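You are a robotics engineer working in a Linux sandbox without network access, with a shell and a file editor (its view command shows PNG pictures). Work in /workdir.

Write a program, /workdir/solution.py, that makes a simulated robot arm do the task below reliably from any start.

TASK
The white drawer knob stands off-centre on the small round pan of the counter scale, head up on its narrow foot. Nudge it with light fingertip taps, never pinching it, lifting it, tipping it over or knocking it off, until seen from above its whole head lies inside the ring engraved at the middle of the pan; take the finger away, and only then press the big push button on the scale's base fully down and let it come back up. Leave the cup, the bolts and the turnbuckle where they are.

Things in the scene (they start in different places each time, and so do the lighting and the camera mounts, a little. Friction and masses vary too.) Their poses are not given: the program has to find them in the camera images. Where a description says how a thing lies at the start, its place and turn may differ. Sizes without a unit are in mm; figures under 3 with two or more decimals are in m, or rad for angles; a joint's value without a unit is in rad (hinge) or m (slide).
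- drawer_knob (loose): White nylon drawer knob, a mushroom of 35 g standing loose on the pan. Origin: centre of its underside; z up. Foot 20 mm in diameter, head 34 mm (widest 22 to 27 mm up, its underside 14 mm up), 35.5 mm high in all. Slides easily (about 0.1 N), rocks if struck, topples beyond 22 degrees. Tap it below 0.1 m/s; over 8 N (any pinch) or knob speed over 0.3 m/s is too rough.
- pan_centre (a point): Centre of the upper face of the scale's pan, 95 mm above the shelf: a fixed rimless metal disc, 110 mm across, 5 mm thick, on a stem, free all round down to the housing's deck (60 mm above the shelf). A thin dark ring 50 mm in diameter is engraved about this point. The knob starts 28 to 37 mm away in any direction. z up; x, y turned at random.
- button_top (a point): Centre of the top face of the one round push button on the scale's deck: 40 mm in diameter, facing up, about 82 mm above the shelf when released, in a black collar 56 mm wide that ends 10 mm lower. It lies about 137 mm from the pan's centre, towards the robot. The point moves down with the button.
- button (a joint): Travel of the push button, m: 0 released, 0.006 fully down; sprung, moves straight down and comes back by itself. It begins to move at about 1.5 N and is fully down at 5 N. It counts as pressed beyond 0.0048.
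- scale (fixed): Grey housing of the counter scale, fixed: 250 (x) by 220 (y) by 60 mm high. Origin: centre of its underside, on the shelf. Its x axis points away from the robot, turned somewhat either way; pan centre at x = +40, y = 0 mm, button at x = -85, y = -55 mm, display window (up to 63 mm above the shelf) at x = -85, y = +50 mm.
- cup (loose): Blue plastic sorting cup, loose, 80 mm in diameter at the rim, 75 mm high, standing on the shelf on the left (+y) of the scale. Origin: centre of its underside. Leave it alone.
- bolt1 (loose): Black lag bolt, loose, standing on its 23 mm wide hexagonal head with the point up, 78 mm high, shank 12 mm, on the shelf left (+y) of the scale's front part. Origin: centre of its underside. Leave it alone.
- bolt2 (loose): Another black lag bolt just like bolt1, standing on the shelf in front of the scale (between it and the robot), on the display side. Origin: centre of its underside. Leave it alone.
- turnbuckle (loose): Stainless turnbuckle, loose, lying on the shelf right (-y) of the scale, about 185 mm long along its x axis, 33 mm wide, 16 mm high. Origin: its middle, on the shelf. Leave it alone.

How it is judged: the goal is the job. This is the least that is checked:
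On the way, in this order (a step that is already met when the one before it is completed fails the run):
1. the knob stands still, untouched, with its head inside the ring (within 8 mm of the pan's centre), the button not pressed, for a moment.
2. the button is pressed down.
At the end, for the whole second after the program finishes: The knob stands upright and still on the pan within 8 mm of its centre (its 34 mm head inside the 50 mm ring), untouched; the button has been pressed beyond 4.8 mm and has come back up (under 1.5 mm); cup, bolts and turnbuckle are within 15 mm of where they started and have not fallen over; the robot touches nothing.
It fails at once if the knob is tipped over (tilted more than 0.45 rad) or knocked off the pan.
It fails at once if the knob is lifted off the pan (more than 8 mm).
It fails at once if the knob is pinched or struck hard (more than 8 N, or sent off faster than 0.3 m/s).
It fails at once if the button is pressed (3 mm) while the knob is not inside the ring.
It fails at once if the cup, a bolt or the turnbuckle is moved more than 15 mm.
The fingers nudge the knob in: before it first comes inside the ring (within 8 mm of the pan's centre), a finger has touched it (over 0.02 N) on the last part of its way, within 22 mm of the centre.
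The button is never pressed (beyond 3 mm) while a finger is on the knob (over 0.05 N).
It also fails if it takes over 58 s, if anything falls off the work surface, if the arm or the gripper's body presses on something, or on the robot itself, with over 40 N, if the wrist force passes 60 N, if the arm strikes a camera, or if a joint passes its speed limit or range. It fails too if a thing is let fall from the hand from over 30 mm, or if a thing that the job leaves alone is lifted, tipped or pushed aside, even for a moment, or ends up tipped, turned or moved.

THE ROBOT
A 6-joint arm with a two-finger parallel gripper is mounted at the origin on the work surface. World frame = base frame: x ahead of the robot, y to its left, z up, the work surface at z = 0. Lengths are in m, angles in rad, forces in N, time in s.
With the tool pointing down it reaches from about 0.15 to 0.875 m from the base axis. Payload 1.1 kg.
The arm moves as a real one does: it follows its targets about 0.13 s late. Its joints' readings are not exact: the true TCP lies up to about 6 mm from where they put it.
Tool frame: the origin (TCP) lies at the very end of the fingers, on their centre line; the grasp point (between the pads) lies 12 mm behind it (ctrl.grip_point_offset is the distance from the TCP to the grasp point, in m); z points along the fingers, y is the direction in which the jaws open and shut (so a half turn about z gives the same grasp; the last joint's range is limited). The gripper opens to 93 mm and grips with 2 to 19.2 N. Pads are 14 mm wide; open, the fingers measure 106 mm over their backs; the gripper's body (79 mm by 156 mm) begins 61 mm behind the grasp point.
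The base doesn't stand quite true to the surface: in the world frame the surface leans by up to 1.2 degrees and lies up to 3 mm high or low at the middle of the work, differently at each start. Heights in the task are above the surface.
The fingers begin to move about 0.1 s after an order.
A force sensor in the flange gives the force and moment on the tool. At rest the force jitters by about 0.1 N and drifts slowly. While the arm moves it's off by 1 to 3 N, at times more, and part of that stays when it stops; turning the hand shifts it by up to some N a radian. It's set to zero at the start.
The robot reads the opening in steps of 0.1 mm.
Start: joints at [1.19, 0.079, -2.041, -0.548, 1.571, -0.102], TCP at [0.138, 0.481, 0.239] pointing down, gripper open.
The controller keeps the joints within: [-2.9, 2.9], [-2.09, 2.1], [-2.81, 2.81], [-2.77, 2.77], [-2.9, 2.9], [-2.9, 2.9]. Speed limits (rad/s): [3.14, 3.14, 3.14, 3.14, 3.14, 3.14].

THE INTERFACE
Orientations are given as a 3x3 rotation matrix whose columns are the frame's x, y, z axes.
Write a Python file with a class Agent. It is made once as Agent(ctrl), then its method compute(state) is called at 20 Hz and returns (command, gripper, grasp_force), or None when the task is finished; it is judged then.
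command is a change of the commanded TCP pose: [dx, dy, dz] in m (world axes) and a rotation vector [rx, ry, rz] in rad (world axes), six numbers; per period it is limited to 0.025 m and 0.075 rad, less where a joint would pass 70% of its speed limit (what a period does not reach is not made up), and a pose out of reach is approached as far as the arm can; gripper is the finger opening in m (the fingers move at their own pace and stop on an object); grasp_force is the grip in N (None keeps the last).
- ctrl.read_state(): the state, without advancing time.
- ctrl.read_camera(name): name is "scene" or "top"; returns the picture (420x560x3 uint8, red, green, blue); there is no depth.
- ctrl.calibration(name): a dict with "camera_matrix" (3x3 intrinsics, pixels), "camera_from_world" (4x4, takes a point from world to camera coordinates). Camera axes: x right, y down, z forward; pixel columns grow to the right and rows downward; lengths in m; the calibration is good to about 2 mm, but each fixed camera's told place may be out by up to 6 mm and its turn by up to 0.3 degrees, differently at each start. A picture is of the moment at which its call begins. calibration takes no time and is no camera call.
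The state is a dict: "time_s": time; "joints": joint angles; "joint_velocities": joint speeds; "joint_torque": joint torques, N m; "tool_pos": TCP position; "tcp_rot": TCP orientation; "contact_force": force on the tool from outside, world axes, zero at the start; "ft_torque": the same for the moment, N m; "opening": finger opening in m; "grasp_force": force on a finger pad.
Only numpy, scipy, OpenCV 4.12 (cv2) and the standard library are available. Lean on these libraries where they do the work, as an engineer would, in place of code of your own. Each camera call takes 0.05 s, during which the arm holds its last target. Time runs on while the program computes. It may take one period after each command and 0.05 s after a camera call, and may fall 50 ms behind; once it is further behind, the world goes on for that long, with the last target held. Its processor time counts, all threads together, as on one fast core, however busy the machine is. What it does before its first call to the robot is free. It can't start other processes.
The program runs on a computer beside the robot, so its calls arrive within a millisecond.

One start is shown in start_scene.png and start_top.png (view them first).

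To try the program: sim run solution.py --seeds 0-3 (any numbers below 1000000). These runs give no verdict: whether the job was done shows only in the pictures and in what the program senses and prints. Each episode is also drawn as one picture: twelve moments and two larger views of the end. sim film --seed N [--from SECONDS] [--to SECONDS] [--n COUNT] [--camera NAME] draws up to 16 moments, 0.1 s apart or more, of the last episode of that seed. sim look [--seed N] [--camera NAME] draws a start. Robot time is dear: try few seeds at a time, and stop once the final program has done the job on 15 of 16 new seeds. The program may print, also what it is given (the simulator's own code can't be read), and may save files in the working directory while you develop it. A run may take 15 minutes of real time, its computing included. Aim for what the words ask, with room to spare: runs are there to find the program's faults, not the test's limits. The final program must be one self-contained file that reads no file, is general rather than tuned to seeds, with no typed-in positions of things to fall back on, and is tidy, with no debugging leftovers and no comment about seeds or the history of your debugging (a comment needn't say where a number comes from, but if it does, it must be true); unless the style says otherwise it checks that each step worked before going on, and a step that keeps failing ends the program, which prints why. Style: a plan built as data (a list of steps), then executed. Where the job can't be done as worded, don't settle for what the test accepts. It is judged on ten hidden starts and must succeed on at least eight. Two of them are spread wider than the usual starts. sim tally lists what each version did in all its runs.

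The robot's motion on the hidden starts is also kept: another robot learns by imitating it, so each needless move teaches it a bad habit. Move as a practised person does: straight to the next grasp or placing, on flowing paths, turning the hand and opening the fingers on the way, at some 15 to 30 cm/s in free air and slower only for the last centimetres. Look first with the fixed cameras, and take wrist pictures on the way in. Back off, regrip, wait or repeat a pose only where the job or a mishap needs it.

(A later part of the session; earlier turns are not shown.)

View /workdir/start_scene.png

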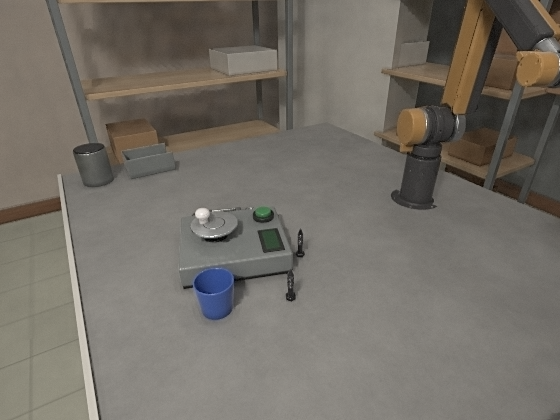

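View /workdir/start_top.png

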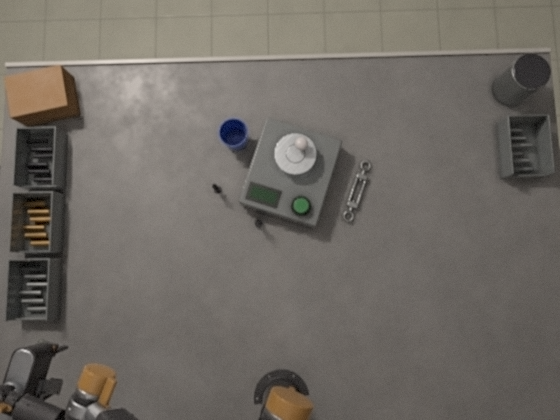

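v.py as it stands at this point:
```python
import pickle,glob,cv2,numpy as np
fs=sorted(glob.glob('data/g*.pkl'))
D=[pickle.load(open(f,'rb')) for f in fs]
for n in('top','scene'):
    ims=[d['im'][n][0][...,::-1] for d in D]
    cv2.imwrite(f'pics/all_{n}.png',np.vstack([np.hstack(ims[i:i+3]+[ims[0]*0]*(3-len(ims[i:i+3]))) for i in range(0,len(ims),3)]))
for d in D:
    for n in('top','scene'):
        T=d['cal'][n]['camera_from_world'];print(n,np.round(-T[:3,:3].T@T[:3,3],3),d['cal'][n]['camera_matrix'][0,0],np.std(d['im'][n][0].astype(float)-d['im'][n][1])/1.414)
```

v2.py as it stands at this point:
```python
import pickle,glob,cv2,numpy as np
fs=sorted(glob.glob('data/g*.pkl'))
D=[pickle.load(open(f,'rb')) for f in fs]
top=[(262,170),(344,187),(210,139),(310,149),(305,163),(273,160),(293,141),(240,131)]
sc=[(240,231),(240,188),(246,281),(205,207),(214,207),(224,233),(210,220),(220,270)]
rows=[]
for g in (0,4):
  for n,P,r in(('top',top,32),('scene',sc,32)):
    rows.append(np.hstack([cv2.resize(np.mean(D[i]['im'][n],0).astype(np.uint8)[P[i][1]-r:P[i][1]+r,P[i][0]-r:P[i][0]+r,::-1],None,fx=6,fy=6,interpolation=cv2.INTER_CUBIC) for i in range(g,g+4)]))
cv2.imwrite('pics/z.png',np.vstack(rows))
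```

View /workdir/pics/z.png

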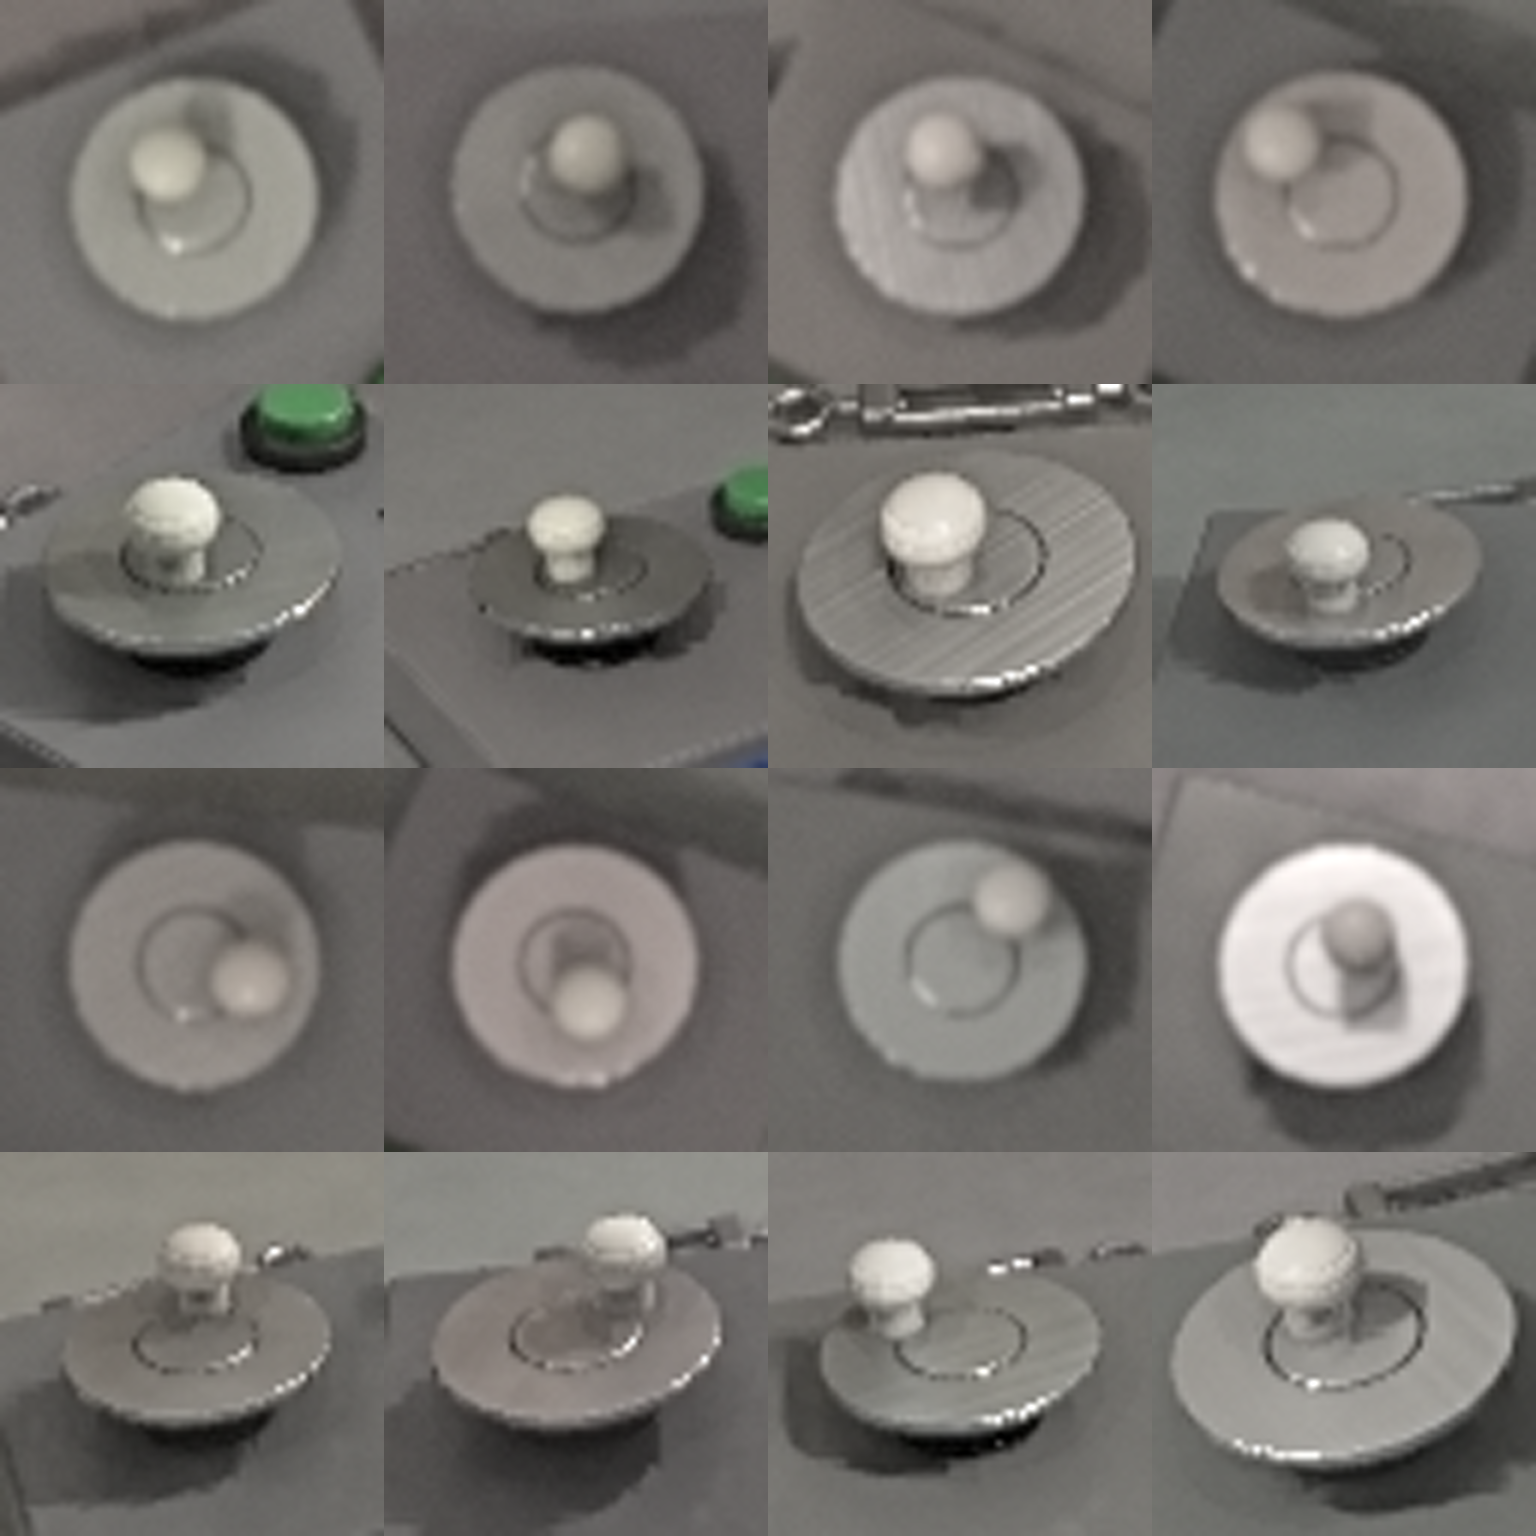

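```bash
cd /workdir; cat > hand.py <<'E'
import numpy as np, pickle
from scipy.spatial.transform import Rotation as Ro
def down(y): return np.array([[np.cos(y),np.sin(y),0],[np.sin(y),-np.cos(y),0],[0,0,-1]])
class Agent:
    def __init__(s, c): s.c=c; s.g=s.run()
    def compute(s, st):
        s.st=st; return next(s.g,None)
    def mv(s,p,R,T,g):
        n=int(T*20);d=np.r_[p-s.p,Ro.from_matrix(R@s.R.T).as_rotvec()]
        u=np.linspace(0,1,n+1);u=3*u*u-2*u**3
        for k in np.diff(u): yield d*k,g,5
        s.p,s.R=p,R
        for k in range(8): yield d*0,g,5
    def run(s):
        s.p,s.R=s.st['tool_pos'],s.st['tcp_rot'];c=s.c
        T=c.calibration('scene')['camera_from_world'];C=-T[:3,:3].T@T[:3,3]
        p=np.array([.62,.36,.27]);az=np.arctan2(*(C-p)[1::-1]);L=[]
        for y,g,t in((az,0,3),(az,.012,.5),(az+np.pi/4,0,1),(az+np.pi/2,0,1)):
            yield from s.mv(p,down(y),t,g)
            L.append((c.read_state(),{n:(c.calibration(n),c.read_camera(n)) for n in('scene','top')}));print(s.st['tool_pos']-p,s.st['opening'],s.st['contact_force'],s.st['joints'])
        pickle.dump(L,open('data/hand.pkl','wb'))
E
sim run hand.py --seeds 0; python3 -c "
import pickle,cv2,numpy as np
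L=pickle.load(open('data/hand.pkl','rb'));o=[]
for st,d in L:
    c,im=d['scene'];q=c['camera_matrix']@(c['camera_from_world']@np.r_[st['tool_pos'],1])[:3];u,v=(q[:2]/q[2]).astype(int);print(u,v)
    im=im.copy();im[v,u]=(255,0,0)
    o.append(cv2.resize(im[max(v-130,0):v+20,u-90:u+90,::-1],None,fx=4.5,fy=4.5,interpolation=cv2.INTER_CUBIC))
cv2.imwrite('pics/h.png',np.vstack([np.hstack(o[:2]),np.hstack(o[2:])]))"
```

View /workdir/pics/h.png

```text
seed 0: ran (8.8 s)
  peaks (forces smoothed over 0.04 s; joint_speed as a share of its limit): {'wrist_N': 0.24, 'joint_speed': 0.37}
  printed:
    [-4.38541901e-05  2.54137678e-04  4.24964927e-04] 0.000464 [ 1.42857627 -0.61238431 -0.21422625] [ 0.45500252  0.55664519 -1.29750644 -0.28458505  1.57115946 -0.4880873 ]
    [1.34528948e-04 6.93727406e-05 2.29403695e-04] 0.011948 [ 1.23466922 -0.39482676 -0.13742725] [ 0.45464521  0.55703661 -1.29733479 -0.28456805  1.5712152  -0.48808566]
    [7.25332073e-05 1.83315394e-04 1.13261623e-04] 0.000464 [-2.26960394 -0.08941988 -0.15937722] [ 0.45466408  0.55739853 -1.29678696 -0.28365887  1.57179203 -1.27351784]
    [6.60363078e-05 1.75934661e-04 2.99629061e-04] 0.000464 [-5.11007605 -2.07662591 -0.1518737 ] [ 0.45465848  0.55746669 -1.29592209 -0.28228977  1.57179316 -2.05895099]
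seed 0 drawn, picture: /workdir/pics/film_9_0.png
1 run
319 259
319 259
319 259
319 259
```

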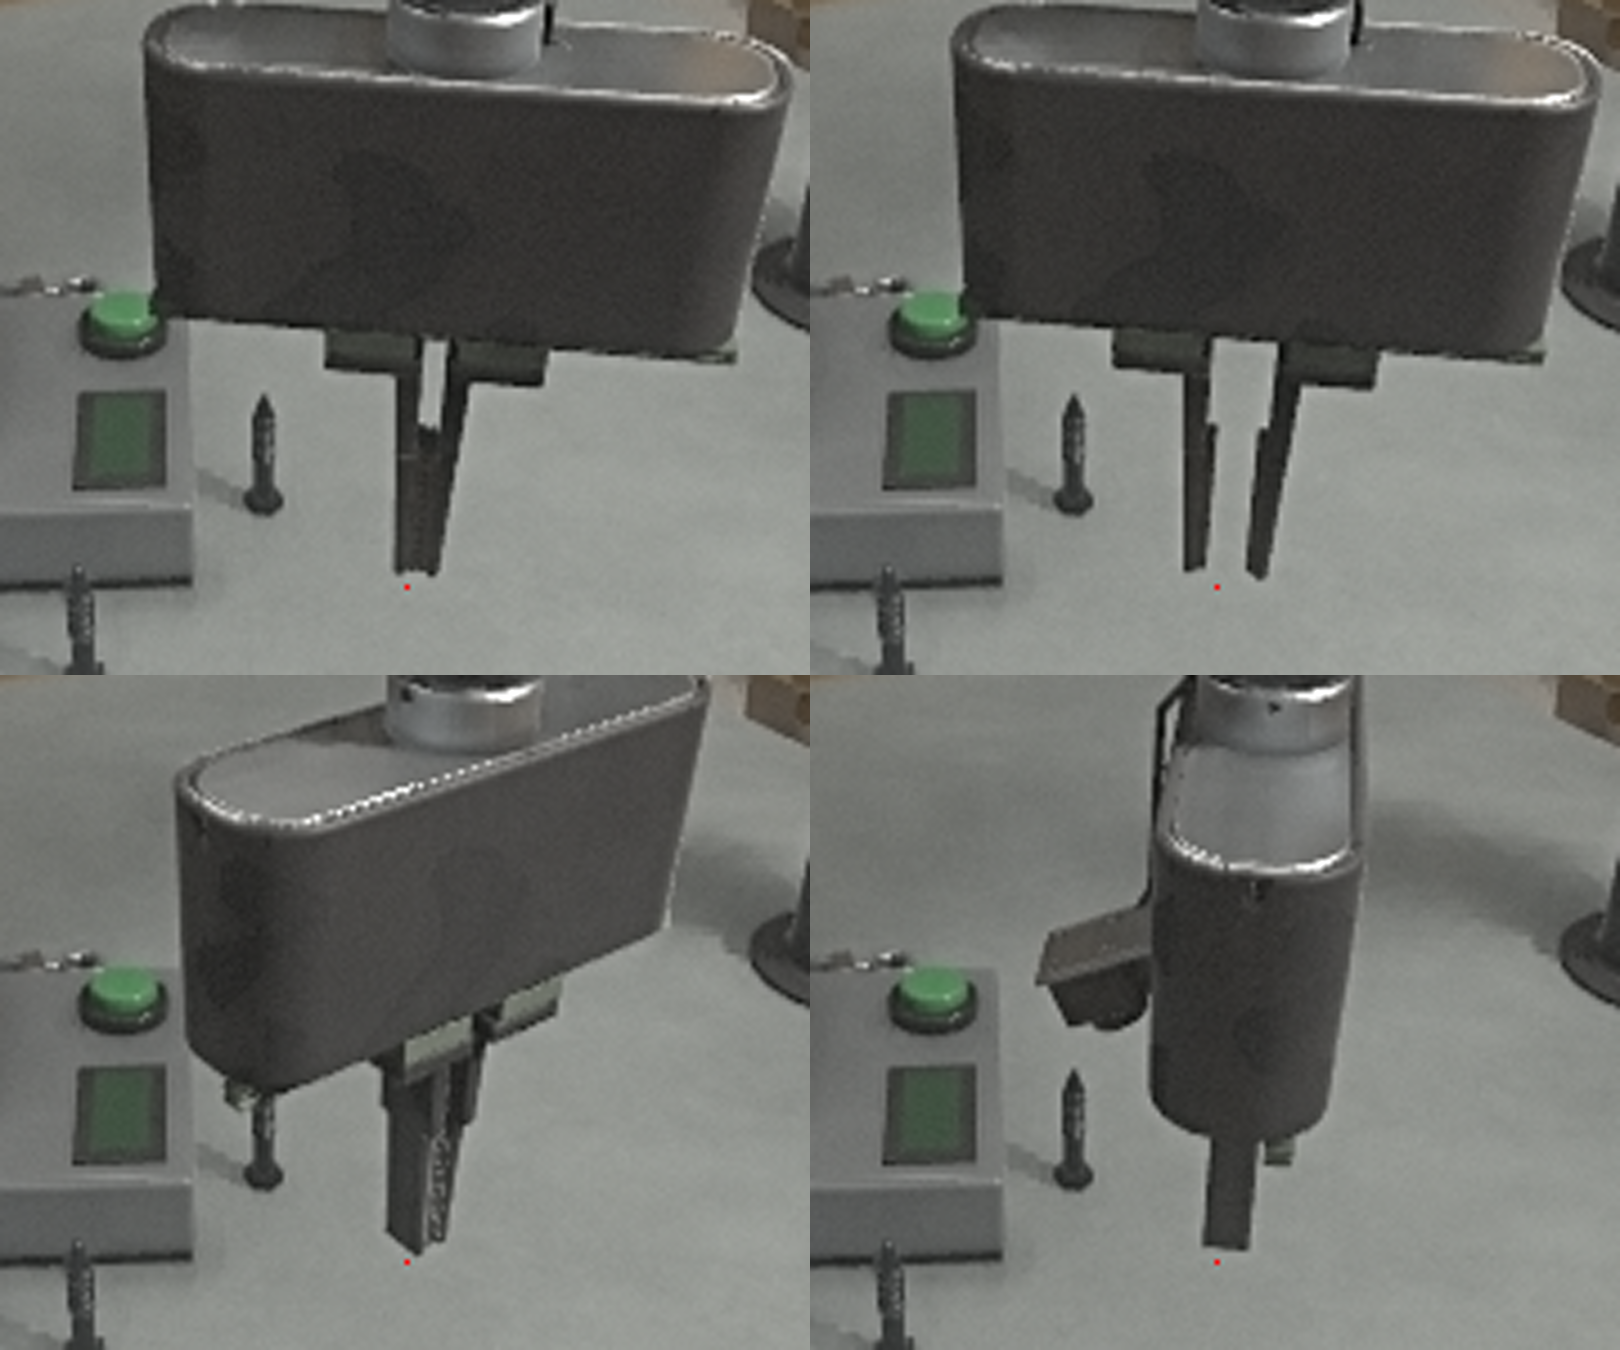

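```bash
cd /workdir; cat > vision_part.py <<'E'
"""Tap the drawer knob into the ring on the scale's pan, then press the scale's button.

The top camera finds the pan and the button. The scene camera, registered to the pan,
follows the knob and the shut fingers from tap to tap. The button is pressed by feel.
"""
import cv2
import numpy as np
from scipy.interpolate import BSpline
from scipy.ndimage import gaussian_filter1d, maximum_filter
from scipy.spatial.transform import Rotation

cv2.setNumThreads(1)

# Dimensions, m.
PAN_HEIGHT, PAN_RADIUS, RING_RADIUS = 0.095, 0.055, 0.025
BUTTON_HEIGHT, BUTTON_RADIUS, BUTTON_TRAVEL = 0.082, 0.020, 0.006
COLLAR_HEIGHT, COLLAR_RADIUS = 0.072, 0.028
PAN_TO_BUTTON = 0.137
HEAD_RADIUS = 0.017
HEAD_PROFILE = [(0.010, 0.014), (0.0145, 0.017), (0.017, 0.022), (0.017, 0.027),
                (0.0135, 0.032), (0.007, 0.035), (0.001, 0.0355)]  # (radius, height)
FINGER_HALF = np.array([0.007, 0.0067])  # tip of the shut fingers, along tool x and y
FINGER_TAPER = np.array([0.0, 0.045])    # growth of FINGER_HALF per m behind the tip

# Standard deviations, m.
CAMERA_SIGMA, SURFACE_SIGMA, ARM_SIGMA, FIT_SIGMA = 0.004, 0.003, 0.003, 0.001

UP = np.array([0.0, 0.0, 1.0])


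class StepFailed(Exception):
    """A step of the plan could not be completed."""


# ---------------------------------------------------------------- geometry

def heading(angle):
    """Horizontal unit vector(s) at the given angle(s)."""
    return np.stack([np.cos(angle), np.sin(angle), np.zeros_like(angle)], axis=-1)


def bearing(vector):
    return np.arctan2(vector[1], vector[0])


def wrap(angle, period=2 * np.pi):
    return (angle + period / 2) % period - period / 2


def unit(vectors):
    return vectors / np.linalg.norm(vectors, axis=-1, keepdims=True)


def circle(centre, radius, count=48):
    return centre + radius * heading(np.linspace(0, 2 * np.pi, count, endpoint=False))


def head_points(foot):
    return np.vstack([circle(foot + z * UP, r, 32) for r, z in HEAD_PROFILE])


def finger_points(tip, rotation, length):
    """Corners of the last `length` of the shut fingers."""
    corners = [[*((FINGER_HALF + FINGER_TAPER * back) * (sx, sy)), -back]
               for back in (0, length) for sx in (-1, 1) for sy in (-1, 1)]
    return tip + np.array(corners) @ rotation.T


def disc_grid(radius, step):
    axis = step * np.arange(-int(radius / step), int(radius / step) + 1)
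    grid = np.stack(np.meshgrid(axis, axis), axis=-1).reshape(-1, 2)
    return grid[np.linalg.norm(grid, axis=1) <= radius]


def search(score, radius, step):
    """The 2-D offset within `radius` that scores best (coarse, then fine), and its score."""
    offsets = disc_grid(radius, step)
    offsets = offsets[np.argmax(score(offsets))] + disc_grid(1.5 * step, step / 6)
    scores = score(offsets)
    return offsets[np.argmax(scores)], scores.max()


# ---------------------------------------------------------------- vision

def sample(image, pixels):
    return cv2.remap(image, pixels.astype(np.float32), None, cv2.INTER_CUBIC,
                     borderMode=cv2.BORDER_REPLICATE)


def gradient(image):
    return np.dstack([cv2.Scharr(image, -1, 1, 0), cv2.Scharr(image, -1, 0, 1)]) / 32


def soften(contrast, knee=0.06):
    """Squash contrast to -1..1, so that an outline scores by being complete, not by glints."""
    return contrast / (np.abs(contrast) + knee)


class Camera:
    """A fixed camera and its latest picture, against which outlines are scored."""

    def __init__(self, ctrl, name):
        self.ctrl, self.name = ctrl, name
        calibration = ctrl.calibration(name)
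        pose = np.asarray(calibration["camera_from_world"])
        self.matrix = np.asarray(calibration["camera_matrix"]) @ pose[:3, :3]
        self.place = -pose[:3, :3].T @ pose[:3, 3]
        self.image = self.slope = None

    def capture(self, frames=1):
        colour = np.mean([self.ctrl.read_camera(self.name) for _ in range(frames)],
                         axis=0, dtype=np.float32)
        self.image = np.log(cv2.cvtColor(colour, cv2.COLOR_RGB2GRAY) + 60)
        self.slope = gradient(self.image)

    def project(self, points):
        scaled = (points - self.place) @ self.matrix.T
        return scaled[..., :2] / scaled[..., 2:]

    def ray(self, pixel):
        return unit(np.linalg.solve(self.matrix, [*pixel, 1.0]))

    def at_height(self, pixel, height):
        ray = self.ray(pixel)
        return self.place + ray * (height - self.place[2]) / ray[2]

    def register(self, point, pixel):
        """Shift the camera sideways so that `point` is seen at `pixel`."""
        ray, reach = self.ray(pixel), point - self.place
        self.place = self.place + reach - ray * (reach @ ray)

    def hull(self, points):
        return cv2.convexHull(self.project(points).astype(np.float32))[:, 0]

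    def outline(self, points, count=48):
        """Evenly spaced pixels and outward normals round the silhouette of a convex body."""
        corners = self.hull(points)
        sides = np.roll(corners, -1, axis=0) - corners
        ends = np.cumsum(np.linalg.norm(sides, axis=1))
        along = (np.arange(count) + 0.5) * ends[-1] / count
        side = np.searchsorted(ends, along)
        tangents = unit(sides[side])
        pixels = (corners + sides)[side] - tangents * (ends[side] - along)[:, None]
        return pixels, tangents[:, ::-1] * (1, -1)

    def edge_score(self, outline, shifts, bright=1.0, dark=1.0):
        """How well an outline lies on edges, for each pixel shift.

        `bright` and `dark` weigh edges whose inner side is the brighter or the darker one.
        """
        pixels, normals = outline
        slope = sample(self.slope, pixels + shifts[:, None])
        across = slope[..., 0] * normals[:, 0] + slope[..., 1] * normals[:, 1]
        along = slope[..., 0] * normals[:, 1] - slope[..., 1] * normals[:, 0]
        strength = soften(np.maximum(np.abs(across) - 0.5 * np.abs(along), 0))
        return np.mean(strength * np.where(across < 0, bright, dark), axis=1)

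    def line_score(self, outline, shifts):
        """How well an outline lies on a thin line, dark or glinting, for each pixel shift."""
        pixels, normals = outline
        inner, middle, outer = (sample(self.image, pixels + side * normals + shifts[:, None])
                                for side in (-1.2, 0, 1.2))
        depth = np.maximum(np.minimum(inner, outer) - middle, middle - np.maximum(inner, outer))
        return np.mean(soften(np.maximum(depth, 0), 0.15), axis=1)


def roundness(camera, grid, height, radius):
    """For each (x, y) of a regular grid, how much a level circle seems to be centred there."""
    step = abs(grid[0, 1, 0] - grid[0, 0, 0])
    plan = sample(camera.image, camera.project(np.dstack([grid, np.full(grid.shape[:2], height)])))
    gx, gy = cv2.split(gradient(plan))
    power = gx * gx + gy * gy + 0.02 ** 2
    size = int(radius / step) + 2
    y, x = np.mgrid[-size:size + 1, -size:size + 1]
    band = np.exp(-(np.hypot(x, y) - radius / step) ** 2)
    band, twice = band / band.sum(), 2 * np.arctan2(y, x)
    return (cv2.filter2D((gx * gx - gy * gy) / power, -1, band * np.cos(twice))
            + cv2.filter2D(2 * gx * gy / power, -1, band * np.sin(twice)))


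def peaks(grid, scores, count=12):
    found = scores == maximum_filter(scores, 9)
    best = np.argsort(-scores[found])[:count]
    return list(zip(grid[found][best], scores[found][best]))


def spot_scale(top):
    """Rough pan and collar centres: the best pair of circles, rightly spaced, within reach."""
    grid = np.dstack(np.meshgrid(np.arange(0.15, 0.9, 0.003), np.arange(-0.6, 0.6, 0.003)))
    pans = peaks(grid, roundness(top, grid, PAN_HEIGHT, PAN_RADIUS))
    collars = peaks(grid, (roundness(top, grid, COLLAR_HEIGHT, COLLAR_RADIUS)
                           + roundness(top, grid, BUTTON_HEIGHT, BUTTON_RADIUS)) / 2)
    pairs = [(min(a, b), pan, collar) for pan, a in pans for collar, b in collars
             if abs(np.linalg.norm(pan - collar) - PAN_TO_BUTTON) < 0.010
             and np.linalg.norm(collar) < np.linalg.norm(pan) and min(a, b) > 0.25]
    if not pairs:
        raise StepFailed("the top camera shows no pan with a button beside it")
    _, pan, collar = max(pairs, key=lambda pair: pair[0])
    LOG('spot', _, [round(float(p[1]),2) for p in pans[:3]+collars[:3]])
    return np.append(pan, PAN_HEIGHT), np.append(collar, COLLAR_HEIGHT)


def pan_pixel(camera, guess):
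    """Pixel of the pan's centre, from its edge and the engraved ring."""
    face = circle(guess, PAN_RADIUS)
    edge = camera.outline(np.vstack([face, face - 0.004 * UP]), 64)
    ring = camera.outline(circle(guess, RING_RADIUS))
    shift, score = search(lambda s: camera.edge_score(edge, s) + camera.line_score(ring, s), 12, 0.5)
    LOG('pan', camera.name, shift, score)
    if score < 0.3:
        raise StepFailed(f"the {camera.name} camera does not show the pan clearly")
    return camera.project(guess) + shift


def locate_scale(top, scene):
    """Pan centre, its covariance and the button's top; registers both cameras to the pan."""
    pan, collar = spot_scale(top)
    top_pixel = pan_pixel(top, pan)
    sightings = [(top, top_pixel), (scene, pan_pixel(scene, top.at_height(top_pixel, PAN_HEIGHT)))]
    to_collar = collar - top.at_height(top_pixel, PAN_HEIGHT)

    weight = np.outer(UP, UP) / SURFACE_SIGMA ** 2
    moment = weight @ (PAN_HEIGHT * UP)
    for camera, pixel in sightings:
        ray = camera.ray(pixel)
        off_ray = (np.eye(3) - np.outer(ray, ray)) / CAMERA_SIGMA ** 2
        weight, moment = weight + off_ray, moment + off_ray @ camera.place
    covariance = np.linalg.inv(weight)
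    pan = covariance @ moment
    for camera, pixel in sightings:
        camera.register(pan, pixel)
    return pan, covariance, pan + to_collar + (BUTTON_HEIGHT - COLLAR_HEIGHT) * UP


def locate_knob(cameras, guess, radius, fingers=None):
    """The knob's foot within `radius` of `guess`, and the score of its head's outline.

    The part of the outline on or next to `fingers` (their corner points) is left out.
    """
    outlines = []
    for camera in cameras:
        pixels, normals = camera.outline(head_points(guess))
        if fingers is not None:
            hull = camera.hull(fingers)
            clear = [cv2.pointPolygonTest(hull, tuple(map(float, p)), True) < -1.5 for p in pixels]
            pixels, normals = pixels[clear], normals[clear]
        outlines.append((pixels, normals))
    head = head_points(guess).mean(axis=0)

    def score(offsets):
        moved = head + np.pad(offsets, ((0, 0), (0, 1)))
        return np.mean([camera.edge_score(outline, camera.project(moved) - camera.project(head),
                                          dark=1.0 if camera.name == "top" else 0.2)
                        for camera, outline in zip(cameras, outlines)], axis=0)

    offset, best = search(score, radius, 0.0015)
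    return guess + np.append(offset, 0), best


def locate_fingertip(camera, guess, rotation, radius):
    """Pixel of the shut fingers' tip within `radius` pixels of `guess`, and the fit's score."""
    pixels, normals = camera.outline(finger_points(guess, rotation, 0.035), 80)
    down = unit(camera.project(guess + 0.01 * rotation[:, 2]) - camera.project(guess))
    sides, end = np.abs(normals @ down) < 0.3, normals @ down >= 0.3

    def score(shifts):
        flank, tip = (camera.edge_score((pixels[part], normals[part]), shifts, bright=0.0)
                      for part in (sides, end))
        return 0.6 * flank + 0.4 * tip

    shift, best = search(score, radius, 0.5)
    return camera.project(guess) + shift, best
E
cat > t1.py <<'E'
import pickle,glob,cv2,numpy as np,time,builtins,sys
np.set_printoptions(precision=2,suppress=True)
builtins.LOG=lambda *a:print('  ',*a,end='')
from vision_part import *
class C:
    def __init__(s,d): s.d=d;s.k=0
    def calibration(s,n): return s.d['cal'][n]
    def read_camera(s,n): s.k+=1;return s.d['im'][n][s.k%len(s.d['im'][n])]
def crop(im,cam,c,sets,r=32,z=6):
    u,v=cam.project(c).astype(int);o=cv2.resize(im[v-r:v+r,u-r:u+r,::-1],None,fx=z,fy=z,interpolation=cv2.INTER_CUBIC)
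    for P in sets:
        for p in cam.outline(P,32)[0]:
            q=((p-(u-r,v-r)+.5)*z-.5).round().astype(int);cv2.circle(o,tuple(map(int,q)),1,(0,0,255),-1)
    return o
if __name__=='__main__':
  O=[]
  for f in sorted(glob.glob('data/g*.pkl')):
    d=pickle.load(open(f,'rb'));c=C(d);t=time.process_time()
    top,sc=Camera(c,'top'),Camera(c,'scene');top.capture(2);sc.capture(2)
    pan,cov,b=locate_scale(top,sc)
    k,s=locate_knob([top,sc],pan,.047);t=time.process_time()-t
    kt,s1=locate_knob([top],k,.01);ks,s2=locate_knob([sc],k,.01)
    a=unit((pan-sc.place)*(1,1,0))
    print('\n',pan*1e3,np.sqrt(np.diag(cov))*1e3,'%.1f'%(np.linalg.norm((b-pan)[:2])*1e3),'r %.1f'%(np.linalg.norm(k-pan)*1e3),'scene-top depth,lat',np.array([(ks-kt)@a,np.cross(a,ks-kt)[2]])*1e3,np.array([s,s1,s2,t]))
    O+=[crop(d['im'][m.name][0],m,pan,[circle(pan,.055),circle(pan,.025),head_points(kk),circle(b,.02)]) for m,kk in((top,kt),(sc,ks))]
  cv2.imwrite('pics/z.png',np.vstack([np.hstack(O[i:i+4]) for i in range(0,16,4)]))
E
python3 t1.py
```

View /workdir/pics/z.png

```text
   spot 0.8951129 [0.9, 0.37, 0.34, 0.9, 0.41, 0.4]   pan top [-0.67  0.08] 0.8447422885325553   pan scene [-4.25  1.5 ] 0.7639068161631629
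 [607.73  39.89  93.87] [2.97 3.48 2.58] 137.0 r 13.1 scene-top depth,lat [1.22 1.01] [0.56 0.52 0.6  0.07]
   spot 0.8828086 [0.88, 0.44, 0.36, 0.89, 0.4, 0.38]   pan top [0.08 0.  ] 0.7993814338659309   pan scene [1.   1.25] 0.7014317748148984
 [ 545.34 -160.8    94.08] [2.96 3.67 2.59] 138.1 r 8.6 scene-top depth,lat [3.46 0.74] [0.61 0.57 0.72 0.06]
   spot 0.85172737 [0.9, 0.44, 0.39, 0.85, 0.44, 0.39]   pan top [-0.42  0.25] 0.8435389205847406   pan scene [ 5.33 -1.08] 0.785761939547007
 [687.   176.47  95.69] [2.97 3.33 2.61] 137.3 r 11.0 scene-top depth,lat [ 2.69 -0.11] [0.56 0.44 0.7  0.07]
   spot 0.89037365 [0.91, 0.41, 0.39, 0.89, 0.42, 0.4]   pan top [ 0.08 -0.42] 0.9246248091591784   pan scene [ 3.25 -2.58] 0.6697305350389173
 [656.04 -99.62  97.04] [2.93 3.62 2.59] 136.2 r 29.2 scene-top depth,lat [ 5.93 -3.18] [0.5  0.51 0.61 0.07]
   spot 0.8763116 [0.92, 0.31, 0.3, 0.88, 0.43, 0.38]   pan top [ 0.25 -0.33] 0.887152548928634   pan scene [-2.33  0.5 ] 0.8905260707112039
 [630.87 -88.39  94.54] [2.92 3.61 2.6 ] 136.3 r 25.1 scene-top depth,lat [ 0.69 -0.58] [0.5  0.49 0.51 0.07]
   spot 0.87250423 [0.92, 0.32, 0.31, 0.87, 0.44, 0.41]   pan top [ 0.08 -0.33] 0.8806010738593089   pan scene [-1.75 -0.33] 0.8757066249097423
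 [635.66  19.74  95.16] [2.96 3.52 2.58] 136.0 r 24.7 scene-top depth,lat [ 1.11 -0.95] [0.46 0.46 0.48 0.07]
   spot 0.8857115 [0.89, 0.42, 0.36, 0.9, 0.42, 0.4]   pan top [ 0.58 -0.42] 0.9110703210035803   pan scene [-2.58  0.5 ] 0.9208377253578068
 [676.32 -56.24  94.47] [2.94 3.58 2.6 ] 136.1 r 29.9 scene-top depth,lat [ 1.6  -2.45] [0.56 0.55 0.67 0.06]
   spot 0.82869136 [0.95, 0.44, 0.43, 0.83, 0.44, 0.43]   pan top [-0.08 -0.17] 0.979693755196094   pan scene [ 2.58 -2.42] 1.0261459489847753
 [702.05 116.45  96.27] [2.96 3.41 2.59] 140.6 r 10.8 scene-top depth,lat [1.06 4.12] [0.54 0.57 0.59 0.06]
```

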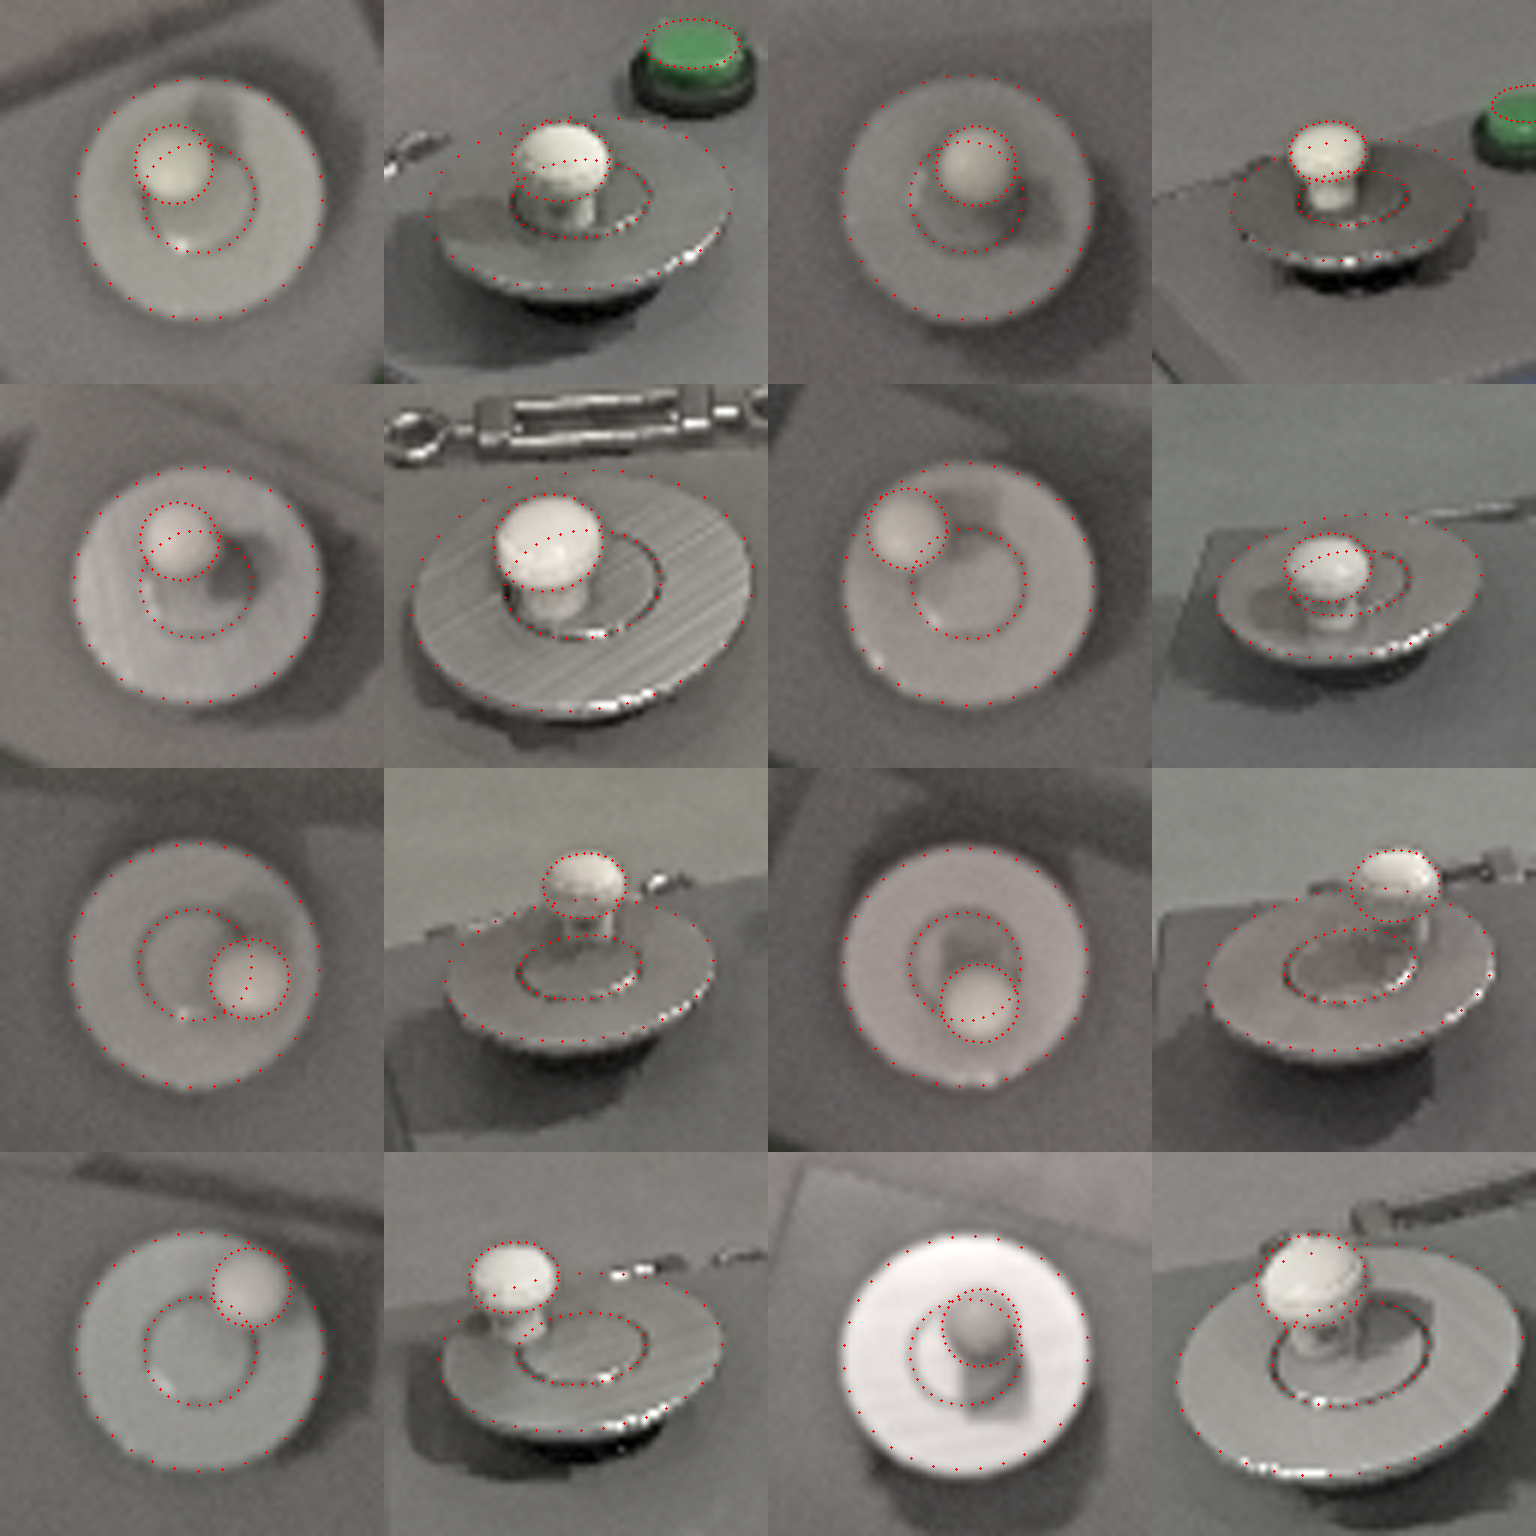

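```bash
cd /workdir; cat > t2.py <<'E'
from t1 import *
builtins.LOG=lambda *a:0
L=pickle.load(open('data/hand.pkl','rb'))
O=[]
for f in sorted(glob.glob('data/g*.pkl')):
    d=pickle.load(open(f,'rb'));c=C(d)
    top,sc=Camera(c,'top'),Camera(c,'scene');top.capture(3);sc.capture(3)
    pan,cov,b=locate_scale(top,sc);k,s=locate_knob([top,sc],pan,.047)
    if np.allclose(d['cal']['top']['camera_from_world'],L[0][1]['top'][0]['camera_from_world']):
        print('seed0')
        for n in('top','scene'): d['im'][n]+=[l[1][n][1] for l in L[::3]]
        O=[np.hstack([crop(im,m,pan,[],r=28) for im in d['im'][m.name]]) for m in(top,sc)]
    for m in(sc,top):
        c.k=-1;print(m.name,end=' ')
        for i in d['im']['top']:
            m.capture();print((locate_knob([m],k,.02)[0]-pan)[:2]*1e3,end=' ')
    print()
cv2.imwrite('pics/z.png',np.vstack(O))
E
python3 t2.py
```

View /workdir/pics/z.png

View /workdir/pics/film_9_0.png

```text
scene [9.5  8.25] [9.5  8.25] [9.75 8.25] top [ 9.25 10.  ] [9.25 9.75] [9.25 9.75] 
scene [ 8.   -4.25] [ 8.   -4.25] [ 8.   -4.25] top [ 8.5  -0.25] [ 8.5  -0.25] [ 8.25 -0.25] 
scene [10.5  2. ] [10.5   1.75] [10.5  2. ] top [13.  2.] [11.75  4.  ] [11.25  4.25] 
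seed0
scene [13.  22.5] [13.  22.5] [13.25 22.5 ] [13.5  22.75] [13.5 22.5] top [17.25 27.5 ] [17.5  27.75] [17.5 27.5] [16.75 29.  ] [16.75 27.5 ] 
scene [-12.5 -22.5] [-12.5 -22.5] [-12.5 -22.5] top [-11.5 -22. ] [-11.75 -22.  ] [-11.5 -22. ] 
scene [-24.25  -8.  ] [-24.25  -8.  ] [-24.25  -8.  ] top [-23.  -7.] [-23.    -7.25] [-23.    -7.25] 
scene [ 18.5  -22.75] [ 18.5  -22.75] [ 18.5  -22.75] top [ 20.75 -22.  ] [ 20.75 -22.25] [ 21. -22.] 
scene [  6.  -11.5] [  6.  -11.5] [  6.  -11.5] top [ 2.5 -9.5] [ 2.5 -9.5] [ 2.75 -9.5 ]
```

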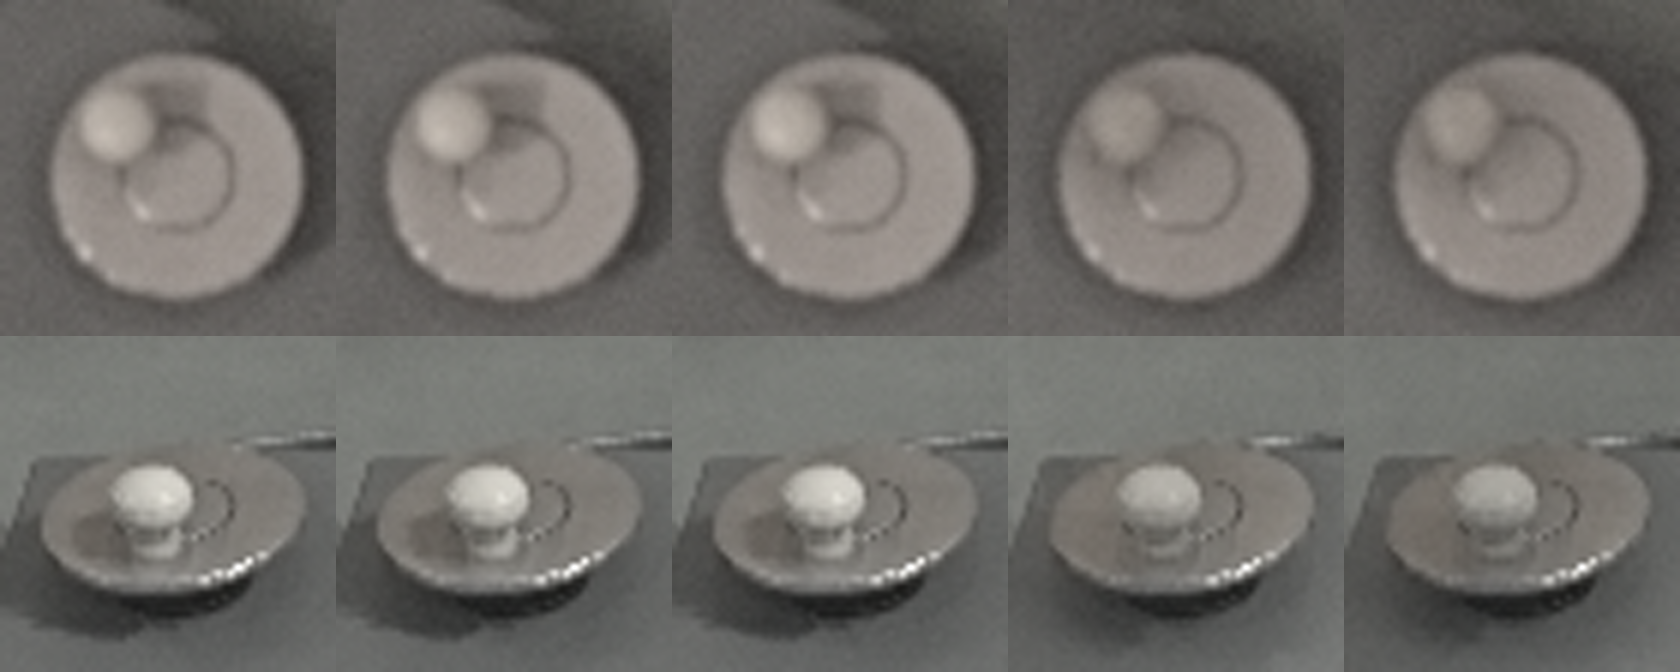

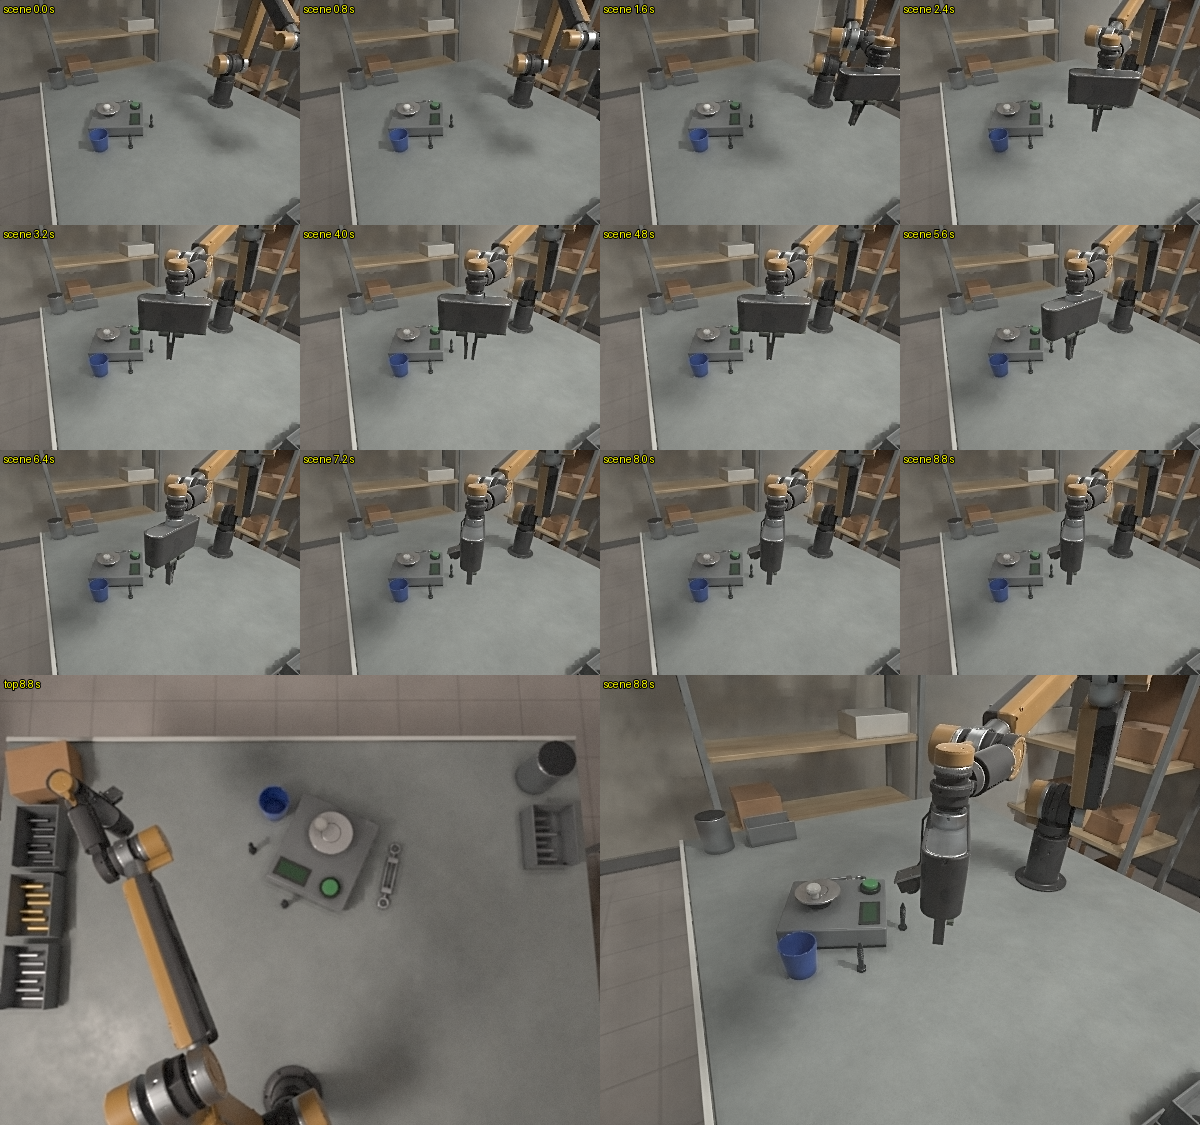

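```bash
cd /workdir; python3 -c "
import cv2;print(cv2.imread('pics/look_1.png').shape)"; cat > t3.py <<'E'
from t1 import *
builtins.LOG=lambda *a:0
O=[]
fs=sorted(glob.glob('data/g*.pkl'))
for i in (3,7,1):
    d=pickle.load(open(fs[i],'rb'));c=C(d)
    top,sc=Camera(c,'top'),Camera(c,'scene');top.capture(3);sc.capture(3)
    pan,cov,b=locate_scale(top,sc);k,s=locate_knob([top,sc],pan,.047)
    kt,s1=locate_knob([top],k,.01);ks,s2=locate_knob([sc],k,.01)
    im={n:np.mean(d['im'][n],0).astype(np.uint8) for n in d['im']}
    O.append(np.hstack([crop(im['top'],top,pan,[circle(pan,.055),circle(pan,.025),head_points(ks)],r=25,z=11),crop(im['scene'],sc,pan,[circle(pan,.055),circle(pan,.025),head_points(kt),circle(kt,.01)],r=25,z=11),crop(im['scene'],sc,pan,[],r=25,z=11)]))
cv2.imwrite('pics/z.png',np.vstack(O))
E
python3 t3.py
```

View /workdir/pics/z.png

```text
(420, 560, 3)
```

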